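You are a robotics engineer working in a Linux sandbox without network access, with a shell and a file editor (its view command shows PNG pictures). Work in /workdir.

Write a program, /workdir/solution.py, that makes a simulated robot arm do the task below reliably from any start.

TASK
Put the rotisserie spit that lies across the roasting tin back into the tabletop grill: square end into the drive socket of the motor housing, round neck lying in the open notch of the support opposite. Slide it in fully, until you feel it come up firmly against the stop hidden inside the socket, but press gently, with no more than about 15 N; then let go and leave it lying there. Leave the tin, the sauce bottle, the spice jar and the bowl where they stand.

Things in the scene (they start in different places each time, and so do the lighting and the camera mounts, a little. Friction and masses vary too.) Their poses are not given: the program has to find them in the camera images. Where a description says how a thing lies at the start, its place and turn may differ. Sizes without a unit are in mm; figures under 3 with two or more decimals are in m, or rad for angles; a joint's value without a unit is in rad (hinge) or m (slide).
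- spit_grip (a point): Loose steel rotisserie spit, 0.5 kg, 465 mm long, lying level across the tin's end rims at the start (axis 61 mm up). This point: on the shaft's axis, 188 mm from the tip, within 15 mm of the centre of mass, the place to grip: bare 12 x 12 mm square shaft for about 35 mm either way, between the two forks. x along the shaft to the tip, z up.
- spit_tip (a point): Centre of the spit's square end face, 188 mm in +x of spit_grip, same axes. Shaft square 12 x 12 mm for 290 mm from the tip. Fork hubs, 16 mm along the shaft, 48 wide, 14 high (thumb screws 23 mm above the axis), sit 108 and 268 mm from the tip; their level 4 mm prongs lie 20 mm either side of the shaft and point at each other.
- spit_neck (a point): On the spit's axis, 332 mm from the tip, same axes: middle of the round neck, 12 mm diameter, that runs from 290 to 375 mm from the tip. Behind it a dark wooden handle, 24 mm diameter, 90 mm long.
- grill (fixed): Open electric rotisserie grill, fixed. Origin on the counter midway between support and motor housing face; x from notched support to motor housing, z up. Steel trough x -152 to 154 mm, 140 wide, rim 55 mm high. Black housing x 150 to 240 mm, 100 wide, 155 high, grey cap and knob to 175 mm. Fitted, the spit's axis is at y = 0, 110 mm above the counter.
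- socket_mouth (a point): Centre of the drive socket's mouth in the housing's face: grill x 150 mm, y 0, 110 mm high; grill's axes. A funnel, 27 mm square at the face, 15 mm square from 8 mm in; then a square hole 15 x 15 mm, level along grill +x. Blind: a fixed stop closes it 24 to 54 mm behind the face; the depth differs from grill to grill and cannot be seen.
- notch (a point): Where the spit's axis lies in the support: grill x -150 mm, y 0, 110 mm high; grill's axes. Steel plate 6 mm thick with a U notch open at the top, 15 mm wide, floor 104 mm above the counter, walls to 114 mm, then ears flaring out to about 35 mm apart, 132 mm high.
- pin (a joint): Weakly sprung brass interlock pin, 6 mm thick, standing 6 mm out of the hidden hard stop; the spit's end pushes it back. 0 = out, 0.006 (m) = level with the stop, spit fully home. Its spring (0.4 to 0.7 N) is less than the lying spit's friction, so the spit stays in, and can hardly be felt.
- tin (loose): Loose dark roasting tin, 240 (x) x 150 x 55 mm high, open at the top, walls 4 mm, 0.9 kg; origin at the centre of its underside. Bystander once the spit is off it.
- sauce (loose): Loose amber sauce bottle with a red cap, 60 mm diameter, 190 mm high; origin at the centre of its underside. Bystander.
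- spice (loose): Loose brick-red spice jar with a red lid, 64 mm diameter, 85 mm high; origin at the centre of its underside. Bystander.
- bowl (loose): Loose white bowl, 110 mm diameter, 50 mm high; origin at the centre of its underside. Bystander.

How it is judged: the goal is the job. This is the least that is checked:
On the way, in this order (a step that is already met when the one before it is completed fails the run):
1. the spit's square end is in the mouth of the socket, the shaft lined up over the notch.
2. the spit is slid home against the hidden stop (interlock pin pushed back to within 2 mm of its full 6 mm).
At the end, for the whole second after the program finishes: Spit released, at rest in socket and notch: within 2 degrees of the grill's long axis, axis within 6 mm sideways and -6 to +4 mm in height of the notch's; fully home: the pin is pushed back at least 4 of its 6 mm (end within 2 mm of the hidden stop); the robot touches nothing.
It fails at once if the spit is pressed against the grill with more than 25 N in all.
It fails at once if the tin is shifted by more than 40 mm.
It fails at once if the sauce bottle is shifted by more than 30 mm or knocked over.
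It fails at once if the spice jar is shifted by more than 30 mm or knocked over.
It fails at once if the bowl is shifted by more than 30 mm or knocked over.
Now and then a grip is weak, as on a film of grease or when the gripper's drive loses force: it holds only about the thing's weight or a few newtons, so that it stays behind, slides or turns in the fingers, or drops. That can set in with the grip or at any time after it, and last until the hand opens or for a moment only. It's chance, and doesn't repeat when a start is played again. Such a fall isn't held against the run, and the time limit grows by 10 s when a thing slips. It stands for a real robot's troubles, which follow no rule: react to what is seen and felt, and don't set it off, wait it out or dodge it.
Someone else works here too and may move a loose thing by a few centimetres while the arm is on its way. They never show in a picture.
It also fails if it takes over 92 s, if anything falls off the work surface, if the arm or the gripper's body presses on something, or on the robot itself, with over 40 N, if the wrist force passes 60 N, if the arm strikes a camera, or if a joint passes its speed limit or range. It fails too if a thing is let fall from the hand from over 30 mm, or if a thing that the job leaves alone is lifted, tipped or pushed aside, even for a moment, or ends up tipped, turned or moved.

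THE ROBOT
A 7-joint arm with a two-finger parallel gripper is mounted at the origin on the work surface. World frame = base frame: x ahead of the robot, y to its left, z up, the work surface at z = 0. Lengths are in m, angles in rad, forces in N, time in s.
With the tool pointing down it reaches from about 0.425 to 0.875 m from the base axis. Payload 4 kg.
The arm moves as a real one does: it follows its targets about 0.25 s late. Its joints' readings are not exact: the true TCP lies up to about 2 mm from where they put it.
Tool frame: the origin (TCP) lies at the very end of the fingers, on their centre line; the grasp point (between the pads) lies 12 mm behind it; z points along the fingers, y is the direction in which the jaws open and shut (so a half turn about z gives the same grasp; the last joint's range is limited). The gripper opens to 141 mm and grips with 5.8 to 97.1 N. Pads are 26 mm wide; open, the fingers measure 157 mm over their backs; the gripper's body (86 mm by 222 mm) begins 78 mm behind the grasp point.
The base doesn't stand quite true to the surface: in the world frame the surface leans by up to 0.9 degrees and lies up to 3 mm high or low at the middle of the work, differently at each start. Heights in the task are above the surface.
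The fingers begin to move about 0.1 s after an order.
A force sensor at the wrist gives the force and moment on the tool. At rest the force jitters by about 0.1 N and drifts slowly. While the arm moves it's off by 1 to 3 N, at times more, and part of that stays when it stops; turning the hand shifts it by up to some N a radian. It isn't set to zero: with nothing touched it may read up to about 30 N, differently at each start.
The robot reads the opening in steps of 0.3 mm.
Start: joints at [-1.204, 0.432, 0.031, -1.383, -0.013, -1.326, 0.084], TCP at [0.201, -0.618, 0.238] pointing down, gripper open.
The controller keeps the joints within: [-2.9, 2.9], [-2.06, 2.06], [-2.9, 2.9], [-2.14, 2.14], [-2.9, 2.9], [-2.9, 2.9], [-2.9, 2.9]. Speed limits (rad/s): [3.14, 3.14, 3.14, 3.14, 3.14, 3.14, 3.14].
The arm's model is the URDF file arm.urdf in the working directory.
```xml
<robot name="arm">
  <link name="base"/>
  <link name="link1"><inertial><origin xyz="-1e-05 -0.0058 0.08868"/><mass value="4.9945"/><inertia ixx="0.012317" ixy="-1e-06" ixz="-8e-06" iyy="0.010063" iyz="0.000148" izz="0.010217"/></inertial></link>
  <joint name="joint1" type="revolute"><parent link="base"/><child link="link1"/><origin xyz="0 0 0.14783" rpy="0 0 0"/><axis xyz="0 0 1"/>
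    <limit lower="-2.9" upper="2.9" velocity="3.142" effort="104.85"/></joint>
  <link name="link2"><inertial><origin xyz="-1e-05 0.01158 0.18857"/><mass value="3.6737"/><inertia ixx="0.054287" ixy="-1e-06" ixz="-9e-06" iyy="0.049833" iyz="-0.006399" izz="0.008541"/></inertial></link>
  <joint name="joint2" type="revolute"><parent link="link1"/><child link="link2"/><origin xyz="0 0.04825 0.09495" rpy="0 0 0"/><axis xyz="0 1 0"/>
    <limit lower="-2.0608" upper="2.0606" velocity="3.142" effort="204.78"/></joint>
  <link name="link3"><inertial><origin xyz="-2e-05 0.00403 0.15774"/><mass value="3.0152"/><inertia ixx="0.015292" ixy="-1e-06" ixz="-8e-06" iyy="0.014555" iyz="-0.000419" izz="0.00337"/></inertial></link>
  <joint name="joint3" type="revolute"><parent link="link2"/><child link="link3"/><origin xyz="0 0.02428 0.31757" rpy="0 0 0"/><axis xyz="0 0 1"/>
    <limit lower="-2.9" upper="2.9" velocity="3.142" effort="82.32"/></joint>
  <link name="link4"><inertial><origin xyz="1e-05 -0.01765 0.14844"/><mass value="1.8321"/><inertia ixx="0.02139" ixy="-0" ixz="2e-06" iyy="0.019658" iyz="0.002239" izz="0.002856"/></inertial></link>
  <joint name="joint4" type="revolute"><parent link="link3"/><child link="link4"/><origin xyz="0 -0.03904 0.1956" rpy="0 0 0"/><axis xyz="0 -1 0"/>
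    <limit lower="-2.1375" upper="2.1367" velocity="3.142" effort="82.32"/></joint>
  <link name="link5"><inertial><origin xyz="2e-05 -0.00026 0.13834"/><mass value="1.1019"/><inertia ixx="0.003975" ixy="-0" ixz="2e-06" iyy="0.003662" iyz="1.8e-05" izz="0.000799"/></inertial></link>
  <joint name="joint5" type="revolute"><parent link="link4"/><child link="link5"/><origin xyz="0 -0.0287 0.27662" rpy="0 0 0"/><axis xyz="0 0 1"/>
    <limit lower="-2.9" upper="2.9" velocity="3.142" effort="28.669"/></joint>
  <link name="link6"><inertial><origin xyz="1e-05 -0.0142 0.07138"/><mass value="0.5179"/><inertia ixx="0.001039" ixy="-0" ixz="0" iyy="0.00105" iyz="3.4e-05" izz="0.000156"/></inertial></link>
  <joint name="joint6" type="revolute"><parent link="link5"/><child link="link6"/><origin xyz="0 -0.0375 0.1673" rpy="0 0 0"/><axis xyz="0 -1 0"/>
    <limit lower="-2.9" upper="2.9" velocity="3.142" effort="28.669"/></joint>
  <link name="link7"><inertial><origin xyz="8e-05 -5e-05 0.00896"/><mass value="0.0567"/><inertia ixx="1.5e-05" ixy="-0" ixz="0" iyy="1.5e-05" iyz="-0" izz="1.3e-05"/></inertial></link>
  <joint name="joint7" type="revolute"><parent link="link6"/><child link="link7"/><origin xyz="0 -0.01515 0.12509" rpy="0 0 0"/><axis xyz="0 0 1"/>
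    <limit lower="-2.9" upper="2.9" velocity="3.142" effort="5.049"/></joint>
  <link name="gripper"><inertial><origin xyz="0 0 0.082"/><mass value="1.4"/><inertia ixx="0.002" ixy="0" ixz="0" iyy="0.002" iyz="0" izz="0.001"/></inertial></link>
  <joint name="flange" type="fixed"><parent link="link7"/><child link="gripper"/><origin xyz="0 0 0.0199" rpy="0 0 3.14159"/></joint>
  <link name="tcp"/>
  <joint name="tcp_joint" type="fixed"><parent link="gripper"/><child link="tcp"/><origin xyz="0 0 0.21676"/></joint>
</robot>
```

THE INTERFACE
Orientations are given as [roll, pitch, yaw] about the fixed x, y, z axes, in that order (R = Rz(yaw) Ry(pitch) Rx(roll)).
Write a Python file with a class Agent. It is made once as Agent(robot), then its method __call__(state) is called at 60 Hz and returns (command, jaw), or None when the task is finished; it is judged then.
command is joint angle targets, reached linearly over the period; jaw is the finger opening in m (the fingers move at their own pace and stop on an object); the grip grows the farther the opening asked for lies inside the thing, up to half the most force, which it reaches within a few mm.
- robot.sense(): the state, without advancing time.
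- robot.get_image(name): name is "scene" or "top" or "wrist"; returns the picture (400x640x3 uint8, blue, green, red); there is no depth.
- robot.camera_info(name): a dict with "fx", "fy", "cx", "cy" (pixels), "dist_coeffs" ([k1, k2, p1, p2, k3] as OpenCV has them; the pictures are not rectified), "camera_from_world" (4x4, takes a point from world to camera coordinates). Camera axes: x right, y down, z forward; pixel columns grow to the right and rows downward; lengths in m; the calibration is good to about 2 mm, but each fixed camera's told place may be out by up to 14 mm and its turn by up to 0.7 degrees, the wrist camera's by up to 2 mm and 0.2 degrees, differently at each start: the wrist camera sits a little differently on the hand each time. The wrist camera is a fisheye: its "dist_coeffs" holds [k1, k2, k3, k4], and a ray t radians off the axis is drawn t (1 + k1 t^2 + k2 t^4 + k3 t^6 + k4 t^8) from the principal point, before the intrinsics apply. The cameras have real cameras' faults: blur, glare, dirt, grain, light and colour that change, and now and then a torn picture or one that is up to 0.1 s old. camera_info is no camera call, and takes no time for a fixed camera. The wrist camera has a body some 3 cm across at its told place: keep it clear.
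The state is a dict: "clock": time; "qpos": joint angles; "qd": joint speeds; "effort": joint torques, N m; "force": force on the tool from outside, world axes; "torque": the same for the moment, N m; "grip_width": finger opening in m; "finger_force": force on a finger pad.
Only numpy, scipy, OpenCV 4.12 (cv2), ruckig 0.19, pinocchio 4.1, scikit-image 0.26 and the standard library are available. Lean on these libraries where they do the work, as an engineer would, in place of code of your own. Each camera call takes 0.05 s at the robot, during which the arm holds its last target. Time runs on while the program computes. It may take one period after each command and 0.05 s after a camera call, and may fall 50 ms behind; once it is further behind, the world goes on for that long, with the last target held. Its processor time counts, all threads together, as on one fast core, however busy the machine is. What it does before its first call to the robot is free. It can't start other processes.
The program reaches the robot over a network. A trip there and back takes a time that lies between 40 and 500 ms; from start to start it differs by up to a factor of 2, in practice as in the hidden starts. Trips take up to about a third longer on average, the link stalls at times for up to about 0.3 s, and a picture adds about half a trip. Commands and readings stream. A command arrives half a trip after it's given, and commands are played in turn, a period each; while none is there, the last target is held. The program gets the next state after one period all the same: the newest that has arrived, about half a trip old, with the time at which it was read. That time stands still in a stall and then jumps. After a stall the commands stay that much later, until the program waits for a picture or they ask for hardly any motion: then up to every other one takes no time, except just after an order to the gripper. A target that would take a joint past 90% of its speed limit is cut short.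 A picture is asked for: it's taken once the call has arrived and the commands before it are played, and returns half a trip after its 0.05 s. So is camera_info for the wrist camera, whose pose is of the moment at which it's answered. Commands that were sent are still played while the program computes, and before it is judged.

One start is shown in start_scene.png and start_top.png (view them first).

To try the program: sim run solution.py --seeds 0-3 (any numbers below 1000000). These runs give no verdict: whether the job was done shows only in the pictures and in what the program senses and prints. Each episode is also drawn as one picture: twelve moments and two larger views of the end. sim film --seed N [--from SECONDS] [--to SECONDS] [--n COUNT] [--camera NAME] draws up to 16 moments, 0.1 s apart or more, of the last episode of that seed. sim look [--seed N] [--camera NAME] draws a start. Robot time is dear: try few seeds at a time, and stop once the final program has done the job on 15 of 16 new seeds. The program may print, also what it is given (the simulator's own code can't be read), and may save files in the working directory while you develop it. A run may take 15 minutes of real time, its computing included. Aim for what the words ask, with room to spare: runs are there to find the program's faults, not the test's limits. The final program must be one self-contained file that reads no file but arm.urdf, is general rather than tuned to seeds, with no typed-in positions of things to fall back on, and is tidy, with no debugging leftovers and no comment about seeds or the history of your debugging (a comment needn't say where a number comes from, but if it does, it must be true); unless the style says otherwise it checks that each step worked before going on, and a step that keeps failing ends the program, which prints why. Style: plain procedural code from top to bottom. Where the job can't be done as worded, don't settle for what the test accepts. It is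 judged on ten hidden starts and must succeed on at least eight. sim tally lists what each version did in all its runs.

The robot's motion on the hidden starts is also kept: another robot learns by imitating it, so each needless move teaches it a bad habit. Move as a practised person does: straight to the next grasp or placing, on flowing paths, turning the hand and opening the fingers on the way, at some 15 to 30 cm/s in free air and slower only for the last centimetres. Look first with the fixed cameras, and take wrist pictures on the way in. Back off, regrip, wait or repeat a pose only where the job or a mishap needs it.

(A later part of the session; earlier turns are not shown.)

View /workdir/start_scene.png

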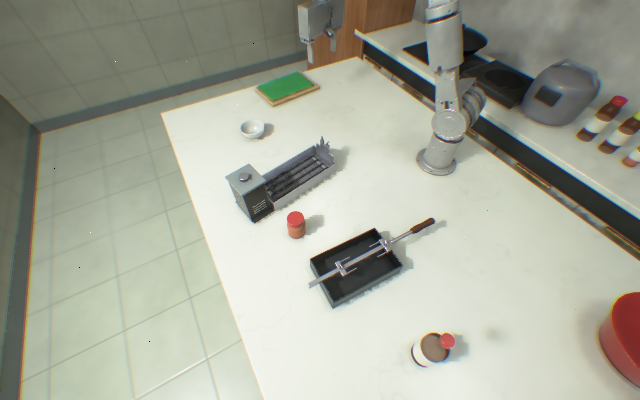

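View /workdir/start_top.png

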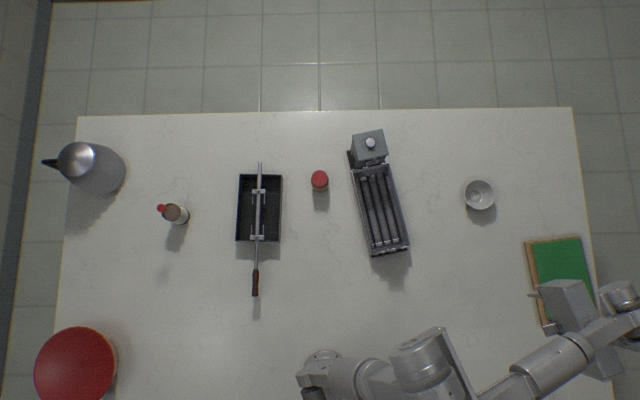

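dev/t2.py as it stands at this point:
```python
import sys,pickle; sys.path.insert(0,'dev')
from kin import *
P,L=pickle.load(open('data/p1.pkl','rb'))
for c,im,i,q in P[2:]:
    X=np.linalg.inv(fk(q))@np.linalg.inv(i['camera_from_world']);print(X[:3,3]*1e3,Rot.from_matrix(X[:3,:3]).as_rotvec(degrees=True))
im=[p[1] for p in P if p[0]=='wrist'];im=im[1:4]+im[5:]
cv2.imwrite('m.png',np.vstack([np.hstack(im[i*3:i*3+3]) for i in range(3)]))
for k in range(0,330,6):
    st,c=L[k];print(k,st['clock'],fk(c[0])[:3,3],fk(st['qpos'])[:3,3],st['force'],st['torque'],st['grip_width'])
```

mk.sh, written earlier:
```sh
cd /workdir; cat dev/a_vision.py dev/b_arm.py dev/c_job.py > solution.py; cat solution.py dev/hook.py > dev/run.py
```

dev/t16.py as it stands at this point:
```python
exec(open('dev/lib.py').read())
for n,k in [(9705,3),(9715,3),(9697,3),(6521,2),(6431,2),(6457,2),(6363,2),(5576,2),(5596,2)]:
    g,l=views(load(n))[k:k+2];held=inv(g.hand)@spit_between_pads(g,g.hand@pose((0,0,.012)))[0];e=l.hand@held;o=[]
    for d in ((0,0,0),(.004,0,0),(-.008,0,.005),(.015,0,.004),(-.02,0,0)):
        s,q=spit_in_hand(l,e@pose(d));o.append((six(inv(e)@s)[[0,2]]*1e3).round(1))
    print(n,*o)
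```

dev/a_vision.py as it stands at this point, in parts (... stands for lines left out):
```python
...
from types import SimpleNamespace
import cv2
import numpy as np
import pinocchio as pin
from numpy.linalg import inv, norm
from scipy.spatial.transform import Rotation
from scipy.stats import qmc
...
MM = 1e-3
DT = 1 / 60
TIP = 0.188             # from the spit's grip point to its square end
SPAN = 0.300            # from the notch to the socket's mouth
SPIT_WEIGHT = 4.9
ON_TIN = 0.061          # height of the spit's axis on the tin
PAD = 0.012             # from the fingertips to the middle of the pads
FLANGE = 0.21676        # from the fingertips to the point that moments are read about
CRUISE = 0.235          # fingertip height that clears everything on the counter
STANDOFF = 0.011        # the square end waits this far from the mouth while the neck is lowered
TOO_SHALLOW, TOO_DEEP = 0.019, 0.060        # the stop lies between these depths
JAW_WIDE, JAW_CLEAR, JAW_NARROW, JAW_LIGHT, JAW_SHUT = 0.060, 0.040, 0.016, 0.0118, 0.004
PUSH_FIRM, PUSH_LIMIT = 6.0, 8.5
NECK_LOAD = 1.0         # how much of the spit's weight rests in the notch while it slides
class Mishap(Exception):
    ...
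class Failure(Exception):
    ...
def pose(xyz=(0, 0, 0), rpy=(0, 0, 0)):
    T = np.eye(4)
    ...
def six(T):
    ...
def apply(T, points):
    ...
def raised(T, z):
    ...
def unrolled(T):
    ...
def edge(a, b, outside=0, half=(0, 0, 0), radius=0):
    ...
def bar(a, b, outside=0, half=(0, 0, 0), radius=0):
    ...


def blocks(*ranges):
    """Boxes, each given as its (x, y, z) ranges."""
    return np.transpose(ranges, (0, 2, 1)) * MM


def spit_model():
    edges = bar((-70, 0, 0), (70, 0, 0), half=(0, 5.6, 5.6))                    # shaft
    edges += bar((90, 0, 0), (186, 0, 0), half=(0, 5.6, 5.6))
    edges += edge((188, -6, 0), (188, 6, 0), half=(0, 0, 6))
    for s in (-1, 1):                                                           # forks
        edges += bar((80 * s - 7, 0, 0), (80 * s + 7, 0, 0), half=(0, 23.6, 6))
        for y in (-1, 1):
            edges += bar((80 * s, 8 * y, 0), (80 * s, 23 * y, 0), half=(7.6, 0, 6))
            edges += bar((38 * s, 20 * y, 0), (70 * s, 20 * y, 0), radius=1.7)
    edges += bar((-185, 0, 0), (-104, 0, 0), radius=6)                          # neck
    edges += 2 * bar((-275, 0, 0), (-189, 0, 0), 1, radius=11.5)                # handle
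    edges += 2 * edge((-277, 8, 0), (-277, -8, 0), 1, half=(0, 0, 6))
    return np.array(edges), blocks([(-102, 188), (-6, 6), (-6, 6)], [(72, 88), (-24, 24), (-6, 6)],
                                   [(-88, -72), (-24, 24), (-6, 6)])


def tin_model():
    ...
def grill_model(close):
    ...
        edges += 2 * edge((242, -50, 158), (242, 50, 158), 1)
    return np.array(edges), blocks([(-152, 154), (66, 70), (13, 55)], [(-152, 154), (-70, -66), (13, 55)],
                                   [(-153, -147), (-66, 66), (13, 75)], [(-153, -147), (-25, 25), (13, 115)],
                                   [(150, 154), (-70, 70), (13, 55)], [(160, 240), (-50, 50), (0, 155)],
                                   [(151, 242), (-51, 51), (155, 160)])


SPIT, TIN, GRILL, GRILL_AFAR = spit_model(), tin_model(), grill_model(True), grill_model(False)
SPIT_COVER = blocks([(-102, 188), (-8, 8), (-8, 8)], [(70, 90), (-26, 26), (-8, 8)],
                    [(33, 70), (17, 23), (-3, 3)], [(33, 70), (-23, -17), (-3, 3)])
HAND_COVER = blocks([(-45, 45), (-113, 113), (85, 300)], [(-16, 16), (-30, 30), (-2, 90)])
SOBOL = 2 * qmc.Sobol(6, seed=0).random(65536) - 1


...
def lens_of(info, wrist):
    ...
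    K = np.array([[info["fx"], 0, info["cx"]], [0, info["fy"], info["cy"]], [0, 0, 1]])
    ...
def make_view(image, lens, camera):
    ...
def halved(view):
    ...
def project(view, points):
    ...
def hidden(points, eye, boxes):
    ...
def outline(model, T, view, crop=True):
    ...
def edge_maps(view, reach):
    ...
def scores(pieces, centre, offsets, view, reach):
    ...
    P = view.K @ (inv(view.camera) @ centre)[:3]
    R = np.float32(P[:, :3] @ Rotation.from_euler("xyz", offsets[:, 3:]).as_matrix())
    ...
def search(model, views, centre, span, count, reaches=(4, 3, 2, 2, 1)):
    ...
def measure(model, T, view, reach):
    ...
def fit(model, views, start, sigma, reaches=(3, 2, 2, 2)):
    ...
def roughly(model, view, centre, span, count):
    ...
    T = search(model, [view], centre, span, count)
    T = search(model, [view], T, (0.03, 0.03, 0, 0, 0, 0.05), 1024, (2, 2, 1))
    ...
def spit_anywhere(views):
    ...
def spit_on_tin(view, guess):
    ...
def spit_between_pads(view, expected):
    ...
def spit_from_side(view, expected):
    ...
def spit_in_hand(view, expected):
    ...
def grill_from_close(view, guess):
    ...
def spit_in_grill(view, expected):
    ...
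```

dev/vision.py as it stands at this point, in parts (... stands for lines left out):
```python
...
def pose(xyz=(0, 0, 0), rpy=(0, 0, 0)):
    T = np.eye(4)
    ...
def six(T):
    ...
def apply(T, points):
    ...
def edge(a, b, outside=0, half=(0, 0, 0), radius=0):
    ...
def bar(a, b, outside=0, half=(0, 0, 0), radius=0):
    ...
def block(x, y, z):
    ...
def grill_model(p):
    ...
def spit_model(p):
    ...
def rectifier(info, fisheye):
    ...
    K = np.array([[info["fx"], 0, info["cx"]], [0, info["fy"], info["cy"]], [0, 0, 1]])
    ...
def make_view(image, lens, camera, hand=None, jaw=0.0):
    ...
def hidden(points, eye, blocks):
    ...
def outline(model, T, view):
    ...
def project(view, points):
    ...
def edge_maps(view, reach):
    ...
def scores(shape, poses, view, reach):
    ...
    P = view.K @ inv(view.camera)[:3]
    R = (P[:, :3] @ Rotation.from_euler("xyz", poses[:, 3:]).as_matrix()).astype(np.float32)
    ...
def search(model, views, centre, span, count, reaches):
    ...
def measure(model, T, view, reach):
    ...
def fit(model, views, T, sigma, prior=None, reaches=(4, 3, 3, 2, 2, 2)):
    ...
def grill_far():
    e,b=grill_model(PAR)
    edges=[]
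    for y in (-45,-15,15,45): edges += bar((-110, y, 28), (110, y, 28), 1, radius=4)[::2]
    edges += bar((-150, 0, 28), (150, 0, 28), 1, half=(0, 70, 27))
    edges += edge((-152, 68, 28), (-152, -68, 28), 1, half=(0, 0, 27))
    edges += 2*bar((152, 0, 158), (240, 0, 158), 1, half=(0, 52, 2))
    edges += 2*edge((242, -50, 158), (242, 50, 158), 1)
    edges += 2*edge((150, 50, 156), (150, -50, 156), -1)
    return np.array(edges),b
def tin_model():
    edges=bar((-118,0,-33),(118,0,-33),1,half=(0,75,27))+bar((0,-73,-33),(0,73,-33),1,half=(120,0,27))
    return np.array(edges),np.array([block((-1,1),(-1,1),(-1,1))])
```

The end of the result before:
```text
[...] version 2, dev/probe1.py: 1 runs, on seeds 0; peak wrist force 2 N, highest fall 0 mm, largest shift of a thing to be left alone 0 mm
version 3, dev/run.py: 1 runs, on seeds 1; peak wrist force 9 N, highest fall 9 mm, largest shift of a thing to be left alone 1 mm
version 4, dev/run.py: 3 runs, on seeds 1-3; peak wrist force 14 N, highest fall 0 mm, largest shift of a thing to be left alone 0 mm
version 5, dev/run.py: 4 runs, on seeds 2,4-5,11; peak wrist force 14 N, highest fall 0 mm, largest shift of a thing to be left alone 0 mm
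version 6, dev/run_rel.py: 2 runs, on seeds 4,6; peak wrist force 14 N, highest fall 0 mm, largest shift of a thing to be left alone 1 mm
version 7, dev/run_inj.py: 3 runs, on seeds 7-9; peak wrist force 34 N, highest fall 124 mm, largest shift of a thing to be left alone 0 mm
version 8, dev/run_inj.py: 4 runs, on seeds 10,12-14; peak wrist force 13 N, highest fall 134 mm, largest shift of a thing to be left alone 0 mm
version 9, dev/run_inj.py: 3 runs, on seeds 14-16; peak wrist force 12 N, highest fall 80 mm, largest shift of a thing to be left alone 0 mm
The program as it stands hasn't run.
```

```bash
cd /workdir && cat > /tmp/t.py <<'E'
exec(open('dev/lib.py').read())
R=load('7675');V=views(R)
for i,v in enumerate(V): print(i,v.name,round(v.clock,1), six(v.hand) if v.name=='wrist' else '')
ims=[R['pics'][i][1] for i in range(len(V))]
tile(ims[:12],3) if False else None
cv2.imwrite('m.png',np.vstack([np.hstack(ims[i:i+3]) for i in range(3,12,3)]))
E
python3 /tmp/t.py; cat dev/hook_inj.py; sed -n '/def draw/,$p' dev/v.py
```

View /workdir/m.png

```text
0 top 0.3 
1 wrist 5.5 [ 0.5063  0.279   0.1561  0.0001 -0.0001  0.3848]
2 wrist 7.8 [ 0.5103  0.292   0.0484 -0.0009  0.0002  0.3845]
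3 wrist 12.8 [ 0.5251 -0.2789  0.245  -0.0001 -0.3302 -0.0689]
4 scene 13.0 
5 top 18.0 
6 scene 18.3 
7 wrist 22.3 [ 0.554  -0.4413  0.235  -0.0002  0.4057 -0.0985]
8 wrist 24.8 [ 0.5651 -0.2913  0.1703  0.0004  0.4052 -0.0977]
9 wrist 33.0 [ 0.5246 -0.2604  0.2499 -0.0002 -0.3318 -0.0591]
10 scene 33.2 
11 wrist 43.8 [ 0.5256 -0.2605  0.2481  0.0004 -0.3328 -0.0607]
12 scene 44.0 
13 wrist 54.5 [ 0.5257 -0.2604  0.2485  0.0001 -0.3324 -0.0611]
14 scene 54.8 
15 wrist 65.3 [ 0.5256 -0.2602  0.2488  0.0002 -0.3313 -0.061 ]
16 scene 65.6 
17 wrist 76.1 [ 0.5255 -0.2606  0.2486  0.0003 -0.333  -0.0622]
18 scene 76.4 

# test only: loosen the fingers at a chosen moment, chosen by the start's force offset
_CASES=CASES
_B=Agent
_phase=[None,0]
def _mark(name):
    f=globals()[name]
    def g(arm,*a,**k):
        _phase[:]=[name,0];r=yield from f(arm,*a,**k);_phase[:]=[None,0];return r
    globals()[name]=g
for n in 'look_at_grill lay_in_notch slide_home approach_fallen approach_tin'.split(): _mark(n)
class Agent(_B):
    def __init__(s,r):
        super().__init__(r);s.left=None
        for i,c in enumerate(_CASES):
            try: os.close(os.open('/workdir/data/lock_%s_%d'%(TAG,i),os.O_CREAT|os.O_EXCL));s.case=c;break
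            except FileExistsError: pass
        print('CASE',s.case)
    def __call__(s,st):
        c=super().__call__(st);_phase[1]+=1
        name,t,dur,jaw=s.case
        if s.left is None and _phase[0]==name and _phase[1]>=t*60: s.left=int(dur*60);print('INJECT',st['clock'])
        if s.left and c is not None: s.left-=1;return c[0],jaw
        return c

_sh=slide_home;_ch=check_hold;_lc=look_over_counter;_n=[0,0];_case=[None]
_i=Agent.__init__
def _init(s,r):_i(s,r);_case[0]=s.case[0]
Agent.__init__=_init
def slide_home(arm,socket,zero):
    g=_sh(arm,socket,zero);_n[0]+=1
    if _case[0]=='early' and _n[0]==1:
        for c in g:
            yield c
            if depth_of(hand_now(arm)@arm.held,socket)>.02: return 'slipping'
    return (yield from g)
def check_hold(arm,v):
    _n[1]+=1;return _ch(arm,v) and not(_case[0]=='setdown' and _n[1]<=3)
def look_over_counter(arm):
    g,s=_lc(arm);return g,(s@pose((-.05,.035,0),(0,0,.15)) if _case[0]=='early' else s)
def draw(view,items,z=2,crop=True):
    g=np.exp(view.grey);g=((g-g.min())/(np.percentile(g,99)-g.min())*255).clip(0,255).astype('u1')
    a=cv2.cvtColor(cv2.resize(g,None,fx=z,fy=z,interpolation=cv2.INTER_CUBIC),cv2.COLOR_GRAY2BGR);pts=[]
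    for m,T in items:
        p,d,l,o=outline(m,T,view);C=inv(view.camera)@T
        A=project(view,apply(C,p-d*l[:,None]*.3));B=project(view,apply(C,p+d*l[:,None]*.3));pts+=list(A)
        for s,e,oo in zip(A,B,o):cv2.line(a,tuple((((s+.5)*z-.5)*16).astype(int)),tuple((((e+.5)*z-.5)*16).astype(int)),{0:(0,255,0),1:(0,0,255),-1:(255,128,0)}[oo],1,cv2.LINE_AA,4)
    if crop and pts:
        lo=(np.min(pts,0)*z-40).astype(int).clip(0);hi=(np.max(pts,0)*z+40).astype(int);a=a[lo[1]:hi[1],lo[0]:hi[0]]
    return a
def tile(ims,W=2000):
    rows=[[]];w=0
    for a in ims:
        if w+a.shape[1]>W:rows.append([]);w=0
        rows[-1].append(a);w+=a.shape[1]
    out=[]
    for r in rows:
        h=max(a.shape[0] for a in r);b=np.hstack([np.pad(a,((0,h-a.shape[0]),(0,0),(0,0))) for a in r]);out.append(np.pad(b,((0,0),(0,W-b.shape[1]),(0,0))))
    cv2.imwrite('m.png',np.vstack(out))
```

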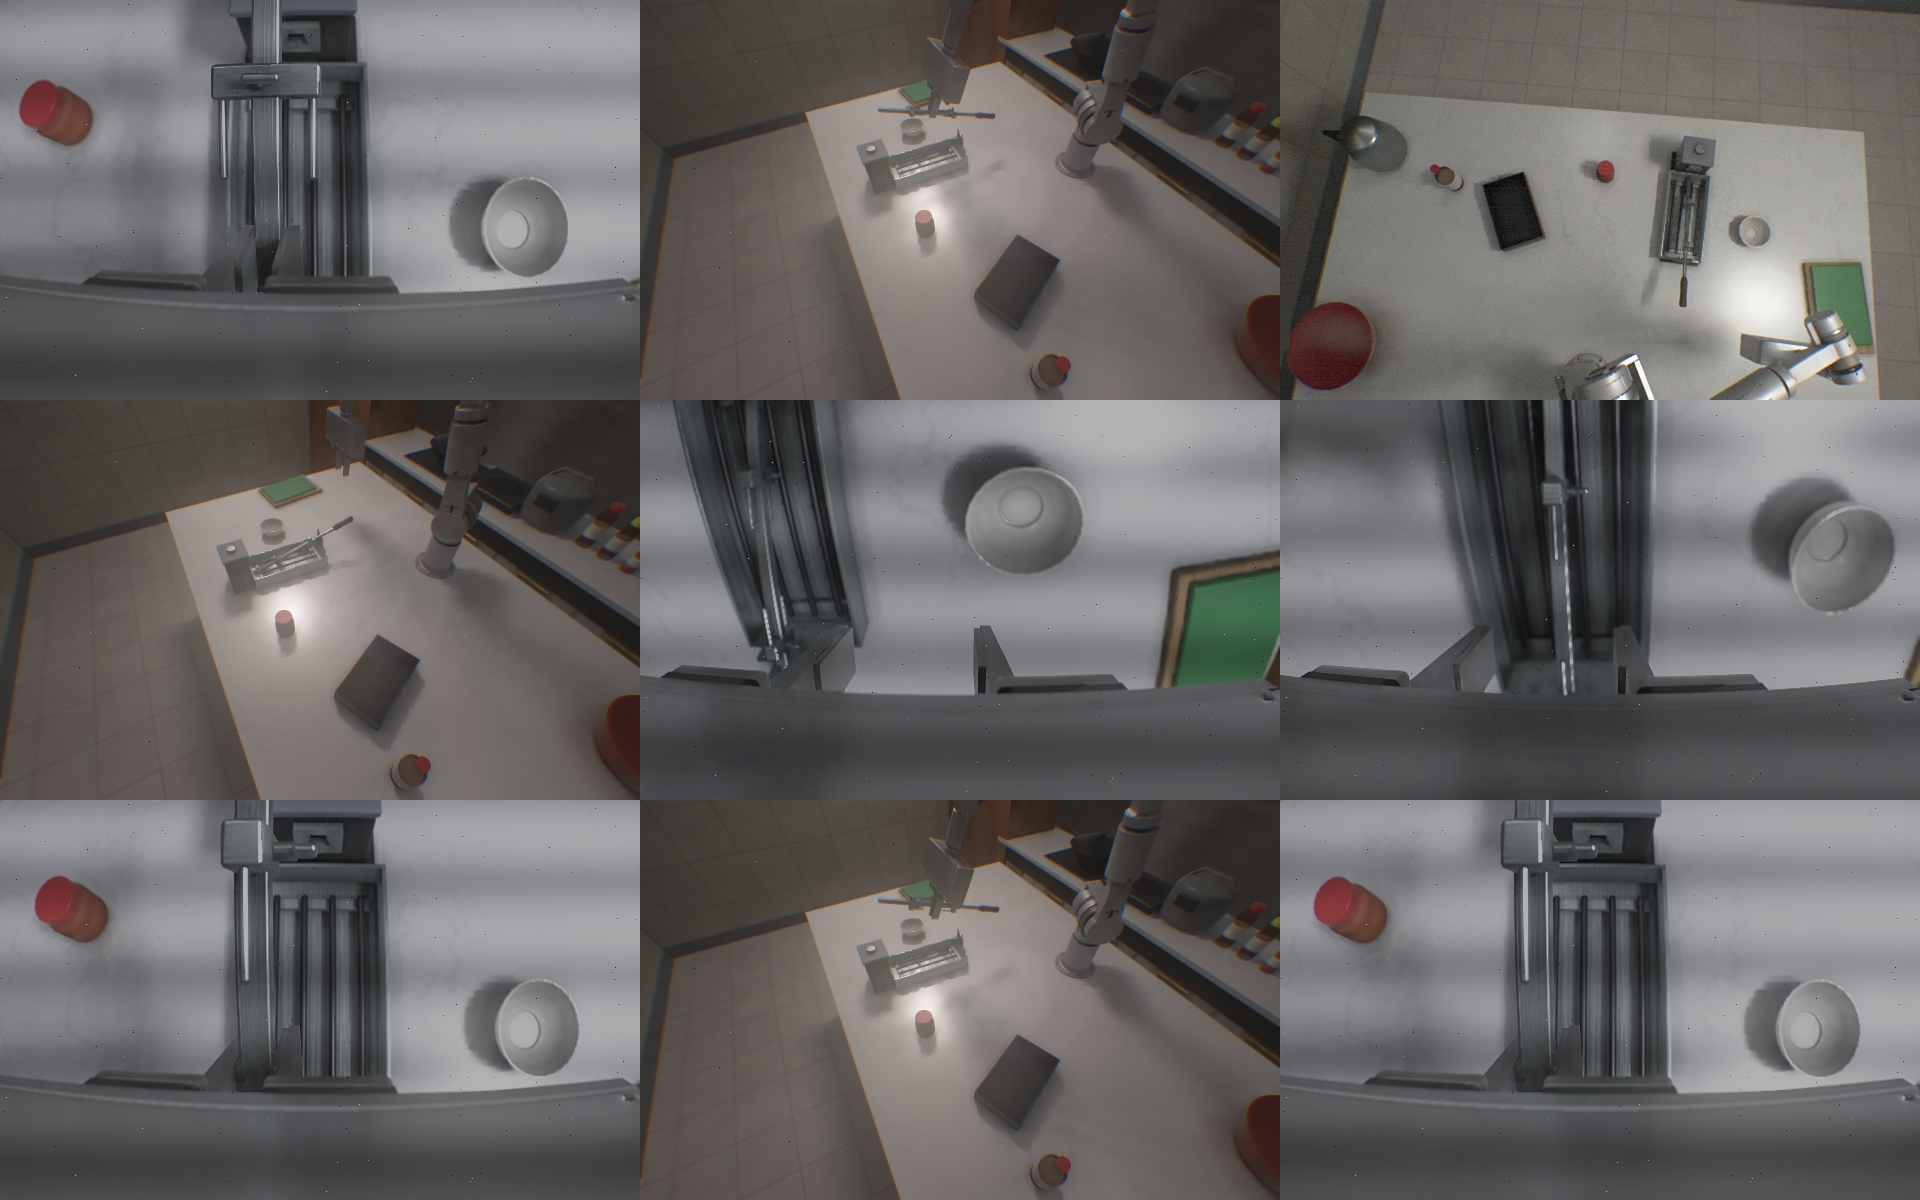

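```bash
cd /workdir && python3 - <<'E'
import re
a=open('dev/a_vision.py').read()
old=a[a.index('def spit_model():'):a.index('def tin_model')]
new='''def spit_model(on_edge):
    """The spit with its forks level, or turned on edge, as it may land after a fall."""
    forks, hubs = [], blocks([(72, 88), (-24, 24), (-6, 6)], [(-88, -72), (-24, 24), (-6, 6)])
    for s in (-1, 1):
        forks += bar((80 * s - 7, 0, 0), (80 * s + 7, 0, 0), half=(0, 23.6, 6))
        for y in (-1, 1):
            forks += bar((80 * s, 8 * y, 0), (80 * s, 23 * y, 0), half=(7.6, 0, 6))
            forks += bar((38 * s, 20 * y, 0), (70 * s, 20 * y, 0), radius=1.7)
    if on_edge:                                                                 # swap y and z
        forks, hubs = [piece[[0, 2, 1, 3, 5, 4, 6, 8, 7, 9, 10, 11]] for piece in forks], hubs[..., [0, 2, 1]]
    edges = bar((-70, 0, 0), (70, 0, 0), half=(0, 5.6, 5.6))                    # shaft
    edges += bar((90, 0, 0), (186, 0, 0), half=(0, 5.6, 5.6))
    edges += edge((188, -6, 0), (188, 6, 0), half=(0, 0, 6)) + forks
    edges += bar((-185, 0, 0), (-104, 0, 0), radius=6)                          # neck
    edges += 2 * bar((-275, 0, 0), (-189, 0, 0), 1, radius=11.5)                # handle
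    edges += 2 * edge((-277, 8, 0), (-277, -8, 0), 1, half=(0, 0, 6))
    return np.array(edges), np.vstack([blocks([(-102, 188), (-6, 6), (-6, 6)]), hubs])


'''
a=a.replace(old,new)
a=a.replace("SPIT, TIN, GRILL, GRILL_AFAR = spit_model(), tin_model(), grill_model(True), grill_model(False)",
"SPIT, SPIT_ON_EDGE = spit_model(False), spit_model(True)\nTIN, GRILL, GRILL_AFAR = tin_model(), grill_model(True), grill_model(False)")
open('dev/a_vision.py','w').write(a)
E
sh dev/mk.sh; cat > /tmp/t.py <<'E'
exec(open('dev/lib.py').read())
import os
out=[]
for f in sorted(glob.glob('data/run_*.pkl'),key=os.path.getmtime):
    R=pickle.load(open(f,'rb'))
    names=[p[0] for p in R['pics']]
    for i in range(1,len(names)-3):
        if names[i:i+4]==['top','scene','wrist','wrist']:
            V=views(R)
            g,_=roughly(GRILL_AFAR,V[0],pose((0.6,0,0)),(0.22,0.5,0,0,0,0.8),32768)
            vs=V[i:i+2]
            for v in vs:
                s,_=roughly(GRILL_AFAR,v,g,(0.04,0.04,0,0,0,0.03),2048);v.camera=pose(g[:3,3]-s[:3,3])@v.camera
            sp,sh=spit_anywhere(vs);print(f,i,'fixed',round(sh,2),six(sp))
            h=V[i+3].hand@pose((0,0,-.12));print('  used',six(h))
            W=[halved(v) for v in V[i+2:i+4]]
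            for M in (SPIT,SPIT_ON_EDGE):
                t=time.process_time()
                s=search(M,W,h,(0.035,0.03,0.025,0.7,0.06,0.06),32768,(4,3,3,2,2,1))
                s,sh=fit(M,W,s,(0.01,0.01,0.01,0.2,0.02,0.02));print('  ',round(sh,2),six(s),round(time.process_time()-t,2))
                if '7675' in f: out+=[draw(v,[(M,s)],1,False) for v in V[i+2:i+4]]
tile(out,1600)
E
python3 /tmp/t.py
```

View /workdir/m.png

```text
data/run_217252318.pkl 3 fixed 0.83 [ 0.5209 -0.0774 -0.001   0.001   0.0609 -0.1706]
  used [ 0.5121 -0.0753  0.0007  0.      0.0551 -0.1732]
   0.56 [ 0.521  -0.0519 -0.0203  0.2551  0.015  -0.1664] 0.41
   0.6 [ 0.5227 -0.0496 -0.0225  0.0137  0.057  -0.1776] 0.3
data/run_217252320.pkl 5 fixed 0.84 [ 0.5307 -0.1735  0.0818 -0.0021  0.3017  0.1052]
  used [ 0.5051 -0.1773  0.0859  0.      0.3113  0.1046]
   0.81 [ 0.5183 -0.1779  0.0746 -0.0269  0.3394  0.1169] 0.38
   0.73 [ 0.4755 -0.167   0.0526  0.3274  0.3677  0.1276] 0.32
data/run_217375498.pkl 3 fixed 0.88 [ 0.5037 -0.2488  0.0653 -0.0012 -0.0032  0.1594]
  used [ 0.4937 -0.2502  0.0655 -0.     -0.0093  0.1647]
   0.88 [ 0.5077 -0.2509  0.065   0.2224  0.0058  0.1586] 0.38
   0.57 [ 0.5077 -0.2507  0.0606 -0.8978 -0.0443  0.1415] 0.33
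data/run_217375467.pkl 3 fixed 0.7 [ 0.4733  0.1327 -0.0085 -0.0001  0.0479 -0.5409]
  used [ 0.4686  0.1433  0.0305  0.0005  0.015  -0.5135]
   0.54 [ 0.4726  0.1266  0.0166  0.6783 -0.0385 -0.5435] 0.34
   0.45 [ 0.4681  0.1466  0.0033  0.6756  0.0821 -0.5671] 0.31
data/run_217375458.pkl 5 fixed 0.78 [ 0.4261  0.0086  0.0083 -0.0013  0.0118  0.1523]
  used [ 0.5894 -0.218   0.0261 -0.0001 -0.3999  0.5786]
   0.3 [ 0.6012 -0.2309  0.0126  0.5792 -0.4601  0.5884] 0.36
   0.32 [ 0.6095 -0.2081  0.0126 -0.2798 -0.3702  0.6162] 0.32
data/run_217375458.pkl 9 fixed 0.76 [ 0.4264  0.0085  0.0084 -0.0011  0.0096  0.1522]
  used [ 0.5871 -0.2172  0.0262 -0.0002 -0.3999  0.5791]
   0.28 [ 0.6065 -0.2293  0.0126  0.6553 -0.4581  0.5817] 0.35
   0.28 [ 0.6094 -0.2087  0.0085 -0.3275 -0.3385  0.6208] 0.32
data/run_217375458.pkl 13 fixed 0.8 [ 0.4257  0.0085  0.0063 -0.0013  0.0166  0.1523]
  used [ 0.5889 -0.2179  0.0262 -0.0002 -0.3999  0.5793]
   0.28 [ 0.6035 -0.2307  0.0195  0.5956 -0.4479  0.5854] 0.34
   0.32 [ 0.6096 -0.2087  0.0137 -0.3189 -0.3513  0.6191] 0.29
data/run_217375458.pkl 17 fixed 0.75 [ 0.4262  0.0084  0.0056 -0.001   0.0226  0.1513]
  used [ 0.5898 -0.2176  0.0262 -0.0002 -0.3999  0.5685]
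   0.3 [ 0.6045 -0.2298  0.0186  0.6035 -0.4537  0.5903] 0.35
   0.29 [ 0.6106 -0.2085  0.0112 -0.3041 -0.3616  0.6203] 0.31
data/run_217375458.pkl 21 fixed 0.76 [ 0.4259  0.0086  0.0055 -0.0009  0.0281  0.1519]
  used [ 0.5609 -0.2074  0.0262 -0.0002 -0.3999  0.5034]
   0.34 [ 0.566  -0.2312  0.0005 -0.5588 -0.3991  0.5418] 0.35
   0.24 [ 0.5561 -0.2124 -0.0012  0.8701 -0.3507  0.4586] 0.31
data/run_217375456.pkl 5 fixed 0.77 [ 0.5086 -0.2474  0.0839  0.0006  0.2789 -0.0935]
  used [ 0.4797 -0.2542  0.087   0.      0.2862 -0.0968]
   0.76 [ 0.4926 -0.2553  0.0791 -0.0326  0.2423 -0.0996] 0.35
   0.65 [ 0.4942 -0.2561  0.0791 -0.7638  0.2753 -0.0787] 0.28
data/run_217647852.pkl 9 fixed 0.77 [ 0.5046  0.2402  0.0829 -0.0008  0.2938 -0.1369]
  used [ 0.5046  0.24    0.0829 -0.0001  0.2937 -0.1372]
   0.8 [ 0.4985  0.2415  0.0783 -0.0305  0.2435 -0.1483] 0.36
   0.68 [ 0.4995  0.2432  0.081   0.5881  0.3225 -0.1439] 0.31
data/run_217647675.pkl 5 fixed 0.73 [ 0.5179 -0.3026  0.059   0.0019  0.385  -0.0948]
  used [ 0.518  -0.2867  0.06    0.0004  0.4052 -0.0977]
   0.57 [ 0.5111 -0.2757  0.0447 -0.5912  0.4225 -0.0534] 0.37
   0.69 [ 0.5165 -0.2777  0.0519 -0.1463  0.3361 -0.0581] 0.31
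```

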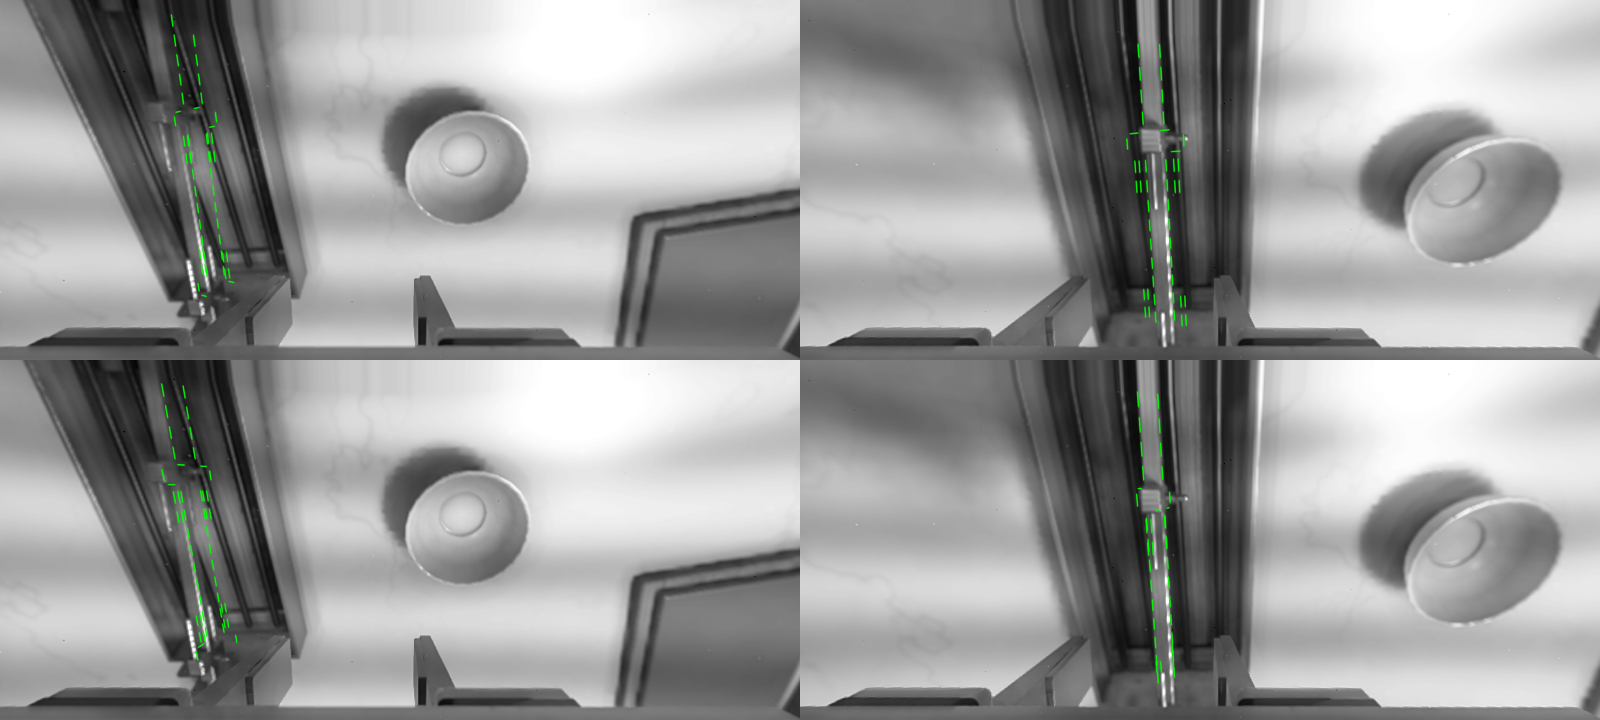

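```bash
cd /workdir && sed -i 's/(0.035,0.03,0.025,0.7,0.06,0.06),32768/(0.035,0.03,0.04,0.75,0.16,0.07),65536/; s/h=V\[i+3\].hand@pose((0,0,-.12))/h=raised(V[i+3].hand@pose((0,0,-.12)),0.04)/' /tmp/t.py && python3 /tmp/t.py | grep -v -A3 XXX | awk '/217375458/{s=4} s>0{s--;next} 1'
```

View /workdir/m.png

```text
data/run_217252318.pkl 3 fixed 0.83 [ 0.5209 -0.0774 -0.001   0.001   0.0609 -0.1706]
  used [ 0.5121 -0.0753  0.04    0.      0.0551 -0.1732]
   0.66 [ 0.5258 -0.0598  0.0062  0.6268  0.2128 -0.1243] 0.95
   0.68 [ 0.5262 -0.0584  0.0011 -0.8619 -0.076  -0.1894] 0.81
data/run_217252320.pkl 5 fixed 0.84 [ 0.5307 -0.1735  0.0818 -0.0021  0.3017  0.1052]
  used [ 0.5051 -0.1773  0.0859  0.      0.3113  0.1046]
   0.62 [ 0.5094 -0.1763  0.0368 -0.0724  0.3124  0.1127] 0.93
   0.74 [ 0.4702 -0.1671  0.0519  0.275   0.4684  0.1754] 0.76
data/run_217375498.pkl 3 fixed 0.88 [ 0.5037 -0.2488  0.0653 -0.0012 -0.0032  0.1594]
  used [ 0.4937 -0.2502  0.0655 -0.     -0.0093  0.1647]
   0.9 [ 0.5078 -0.2508  0.0644  0.2224 -0.0092  0.156 ] 0.89
   0.69 [ 0.5081 -0.2502  0.0629 -1.1077  0.0354  0.1694] 0.77
data/run_217375467.pkl 3 fixed 0.7 [ 0.4733  0.1327 -0.0085 -0.0001  0.0479 -0.5409]
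  used [ 0.4686  0.1433  0.04    0.0005  0.015  -0.5135]
   0.53 [ 0.4743  0.1356 -0.0047  0.0129  0.0925 -0.529 ] 0.87
   0.57 [ 0.4774  0.1359  0.0132  0.5021  0.0293 -0.5331] 0.87
data/run_217375456.pkl 5 fixed 0.77 [ 0.5086 -0.2474  0.0839  0.0006  0.2789 -0.0935]
  used [ 0.4797 -0.2542  0.087   0.      0.2862 -0.0968]
   0.76 [ 0.4927 -0.2553  0.0792 -0.029   0.2503 -0.0984] 0.92
   0.68 [ 0.4681 -0.2369  0.0469  0.2376  0.4012 -0.0601] 0.79
data/run_217647852.pkl 9 fixed 0.77 [ 0.5046  0.2402  0.0829 -0.0008  0.2938 -0.1369]
  used [ 0.5046  0.24    0.0829 -0.0001  0.2937 -0.1372]
   0.84 [ 0.4987  0.2413  0.0801 -0.0028  0.3034 -0.1435] 0.97
   0.76 [ 0.4905  0.2448  0.0506 -0.0767  0.3284 -0.1418] 0.78
data/run_217647675.pkl 5 fixed 0.73 [ 0.5179 -0.3026  0.059   0.0019  0.385  -0.0948]
  used [ 0.518  -0.2867  0.06    0.0004  0.4052 -0.0977]
   0.46 [ 0.5107 -0.2836  0.0218  0.7692  0.5629 -0.0228] 0.86
   0.48 [ 0.4993 -0.2698  0.0307  0.2398  0.5613 -0.168 ] 0.72
```

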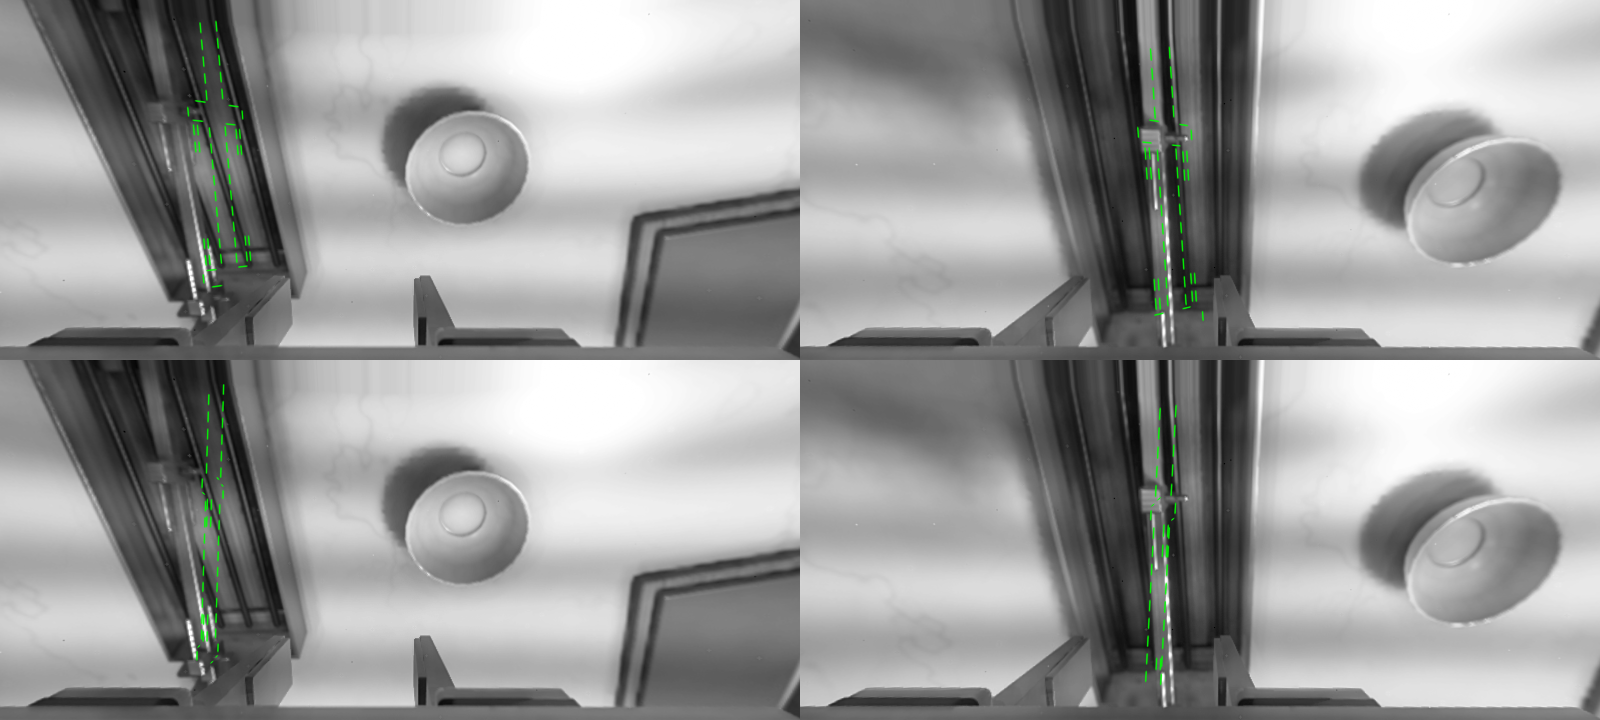

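```bash
cd /workdir && cat > /tmp/t2.py <<'E'
exec(open('dev/lib.py').read())
import os
out=[]
def anywhere(views):
    rivals = []
    for y in (-0.3, 0, 0.3):
        spit = search(SPIT, views[:1], pose((0.55, y, 0.05)), (0.25, 0.2, 0, 0, 0, 1.1), 32768)
        spit = search(SPIT, views, spit, (0.03, 0.03, 0.08, 0, 0.45, 0.12), 8192, (4, 3, 3, 2, 2, 1))
        rivals.append(fit(SPIT, views, spit, (0.01, 0.01, 0.01, 0.01, 0.03, 0.03), (2, 2, 2)))
    return max(rivals, key=lambda rival: rival[1])
for f in sorted(glob.glob('data/run_*.pkl'),key=os.path.getmtime):
    R=pickle.load(open(f,'rb'))
    names=[p[0] for p in R['pics']]
    for i in range(1,min(10,len(names)-3)):
        if names[i:i+4]==['top','scene','wrist','wrist']:
            V=views(R)
            g,_=roughly(GRILL_AFAR,V[0],pose((0.6,0,0)),(0.22,0.5,0,0,0,0.8),32768)
            vs=V[i:i+2]
            for v in vs:
                s,_=roughly(GRILL_AFAR,v,g,(0.04,0.04,0,0,0,0.03),2048);v.camera=pose(g[:3,3]-s[:3,3])@v.camera
            sp,sh=spit_anywhere(vs);print(f,i,'fixed',round(sh,2),six(sp))
            W=[halved(v) for v in V[i+2:i+4]]
            for M in (SPIT,SPIT_ON_EDGE):
                s=search(M,vs,sp,(0.03,0.03,0.06,0,0.25,0.08),16384,(3,3,2,2,1))
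                s,sh=fit(M,vs,s,(0.01,0.01,0.01,0.01,0.03,0.03),(2,2,2));print('  F',round(sh,2),six(s))
                if '7675' in f: out+=[draw(v,[(M,s)],4) for v in vs]
                s=search(M,W,raised(unrolled(s),.03),(0.035,0.03,0.025,0.7,0.06,0.06),32768,(4,3,3,2,2,1))
                s,sh=fit(M,W,s,(0.01,0.01,0.01,0.2,0.02,0.02));print('    W',round(sh,2),six(s))
                if '7675' in f: out+=[draw(v,[(M,s)],1) for v in V[i+2:i+4]]
tile(out,1600)
E
python3 /tmp/t2.py
```

View /workdir/m.png

```text
data/run_217252318.pkl 3 fixed 0.83 [ 0.5209 -0.0774 -0.001   0.001   0.0609 -0.1706]
  F 0.82 [ 0.521  -0.0774 -0.001   0.0018  0.0608 -0.1704]
    W 0.67 [ 0.5237 -0.0658  0.0093 -0.1187  0.0167 -0.1619]
  F 0.74 [ 0.5233 -0.0671  0.0086  0.0027  0.0281 -0.131 ]
    W 0.71 [ 0.526  -0.0599  0.0055 -0.8655 -0.0158 -0.1669]
data/run_217252320.pkl 5 fixed 0.84 [ 0.5307 -0.1735  0.0818 -0.0021  0.3017  0.1052]
  F 0.85 [ 0.5303 -0.1737  0.0807 -0.0025  0.3072  0.1041]
    W 0.77 [ 0.5182 -0.178   0.075  -0.0064  0.314   0.113 ]
  F 0.85 [ 0.5302 -0.1741  0.0797 -0.004   0.3095  0.1038]
    W 0.67 [ 0.5173 -0.1755  0.0722  0.5155  0.267   0.0983]
data/run_217375498.pkl 3 fixed 0.88 [ 0.5037 -0.2488  0.0653 -0.0012 -0.0032  0.1594]
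  F 0.89 [ 0.5036 -0.2482  0.0681 -0.0021 -0.0157  0.1618]
    W 0.88 [ 0.5077 -0.2508  0.065   0.2052  0.0206  0.1609]
  F 0.82 [ 0.5052 -0.2482  0.068  -0.0002 -0.0104  0.16  ]
    W 0.51 [ 0.5079 -0.2497  0.0583 -0.8704 -0.0208  0.1485]
data/run_217375467.pkl 3 fixed 0.7 [ 0.4733  0.1327 -0.0085 -0.0001  0.0479 -0.5409]
  F 0.71 [ 0.4731  0.1329 -0.0085 -0.0001  0.0473 -0.541 ]
    W 0.58 [ 0.4738  0.1263  0.0078  0.3106  0.103  -0.516 ]
  F 0.69 [ 0.476   0.1368 -0.0032  0.0015  0.023  -0.5207]
    W 0.53 [ 0.4801  0.1386  0.003   0.5972  0.0735 -0.5677]
data/run_217375458.pkl 5 fixed 0.78 [ 0.4261  0.0086  0.0083 -0.0013  0.0118  0.1523]
  F 0.77 [ 0.4257  0.0086  0.0064 -0.0024  0.022   0.1523]
    W 0.71 [ 0.4269 -0.0012  0.0076  0.0267 -0.0378  0.1132]
  F 0.72 [ 0.4244  0.0153  0.0086 -0.0013  0.0021  0.18  ]
    W 0.38 [ 0.4669 -0.0041  0.0069  0.6786  0.0672  0.1946]
data/run_217375458.pkl 9 fixed 0.76 [ 0.4264  0.0085  0.0084 -0.0011  0.0096  0.1522]
  F 0.78 [ 0.4266  0.0086  0.0098 -0.0025  0.0036  0.1524]
    W 0.72 [ 0.427  -0.0016  0.0079  0.0277 -0.034   0.1134]
  F 0.73 [ 0.4236  0.0155  0.01   -0.0011 -0.0048  0.1818]
    W 0.35 [ 0.4634 -0.0039  0.0057  0.6844  0.0207  0.1543]
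data/run_217375456.pkl 5 fixed 0.77 [ 0.5086 -0.2474  0.0839  0.0006  0.2789 -0.0935]
  F 0.8 [ 0.5082 -0.2474  0.0834  0.0002  0.2816 -0.0944]
    W 0.82 [ 0.4928 -0.2555  0.0796  0.0129  0.2255 -0.1023]
  F 0.79 [ 0.5091 -0.2471  0.0842 -0.0003  0.2775 -0.0931]
    W 0.66 [ 0.4939 -0.2561  0.0794 -0.8184  0.2577 -0.0827]
data/run_217647852.pkl 9 fixed 0.77 [ 0.5046  0.2402  0.0829 -0.0008  0.2938 -0.1369]
  F 0.69 [ 0.4938  0.228   0.0484 -0.0209  0.4537 -0.2048]
    W 0.56 [ 0.4891  0.2494  0.0411 -0.7862  0.3799 -0.1284]
  F 0.72 [ 0.4865  0.2278  0.0471 -0.0239  0.47   -0.2119]
    W 0.65 [ 0.4842  0.2475  0.0232  0.4673  0.5058 -0.1271]
data/run_217647675.pkl 5 fixed 0.73 [ 0.5179 -0.3026  0.059   0.0019  0.385  -0.0948]
  F 0.77 [ 0.5141 -0.3016  0.0639  0.0045  0.3599 -0.0889]
    W 0.61 [ 0.5165 -0.2779  0.0518 -0.7692  0.3115 -0.0555]
  F 0.72 [ 0.5167 -0.3213  0.0392 -0.031   0.4609 -0.1829]
    W 0.44 [ 0.4925 -0.2869  0.0215 -0.1195  0.5186 -0.1199]
```

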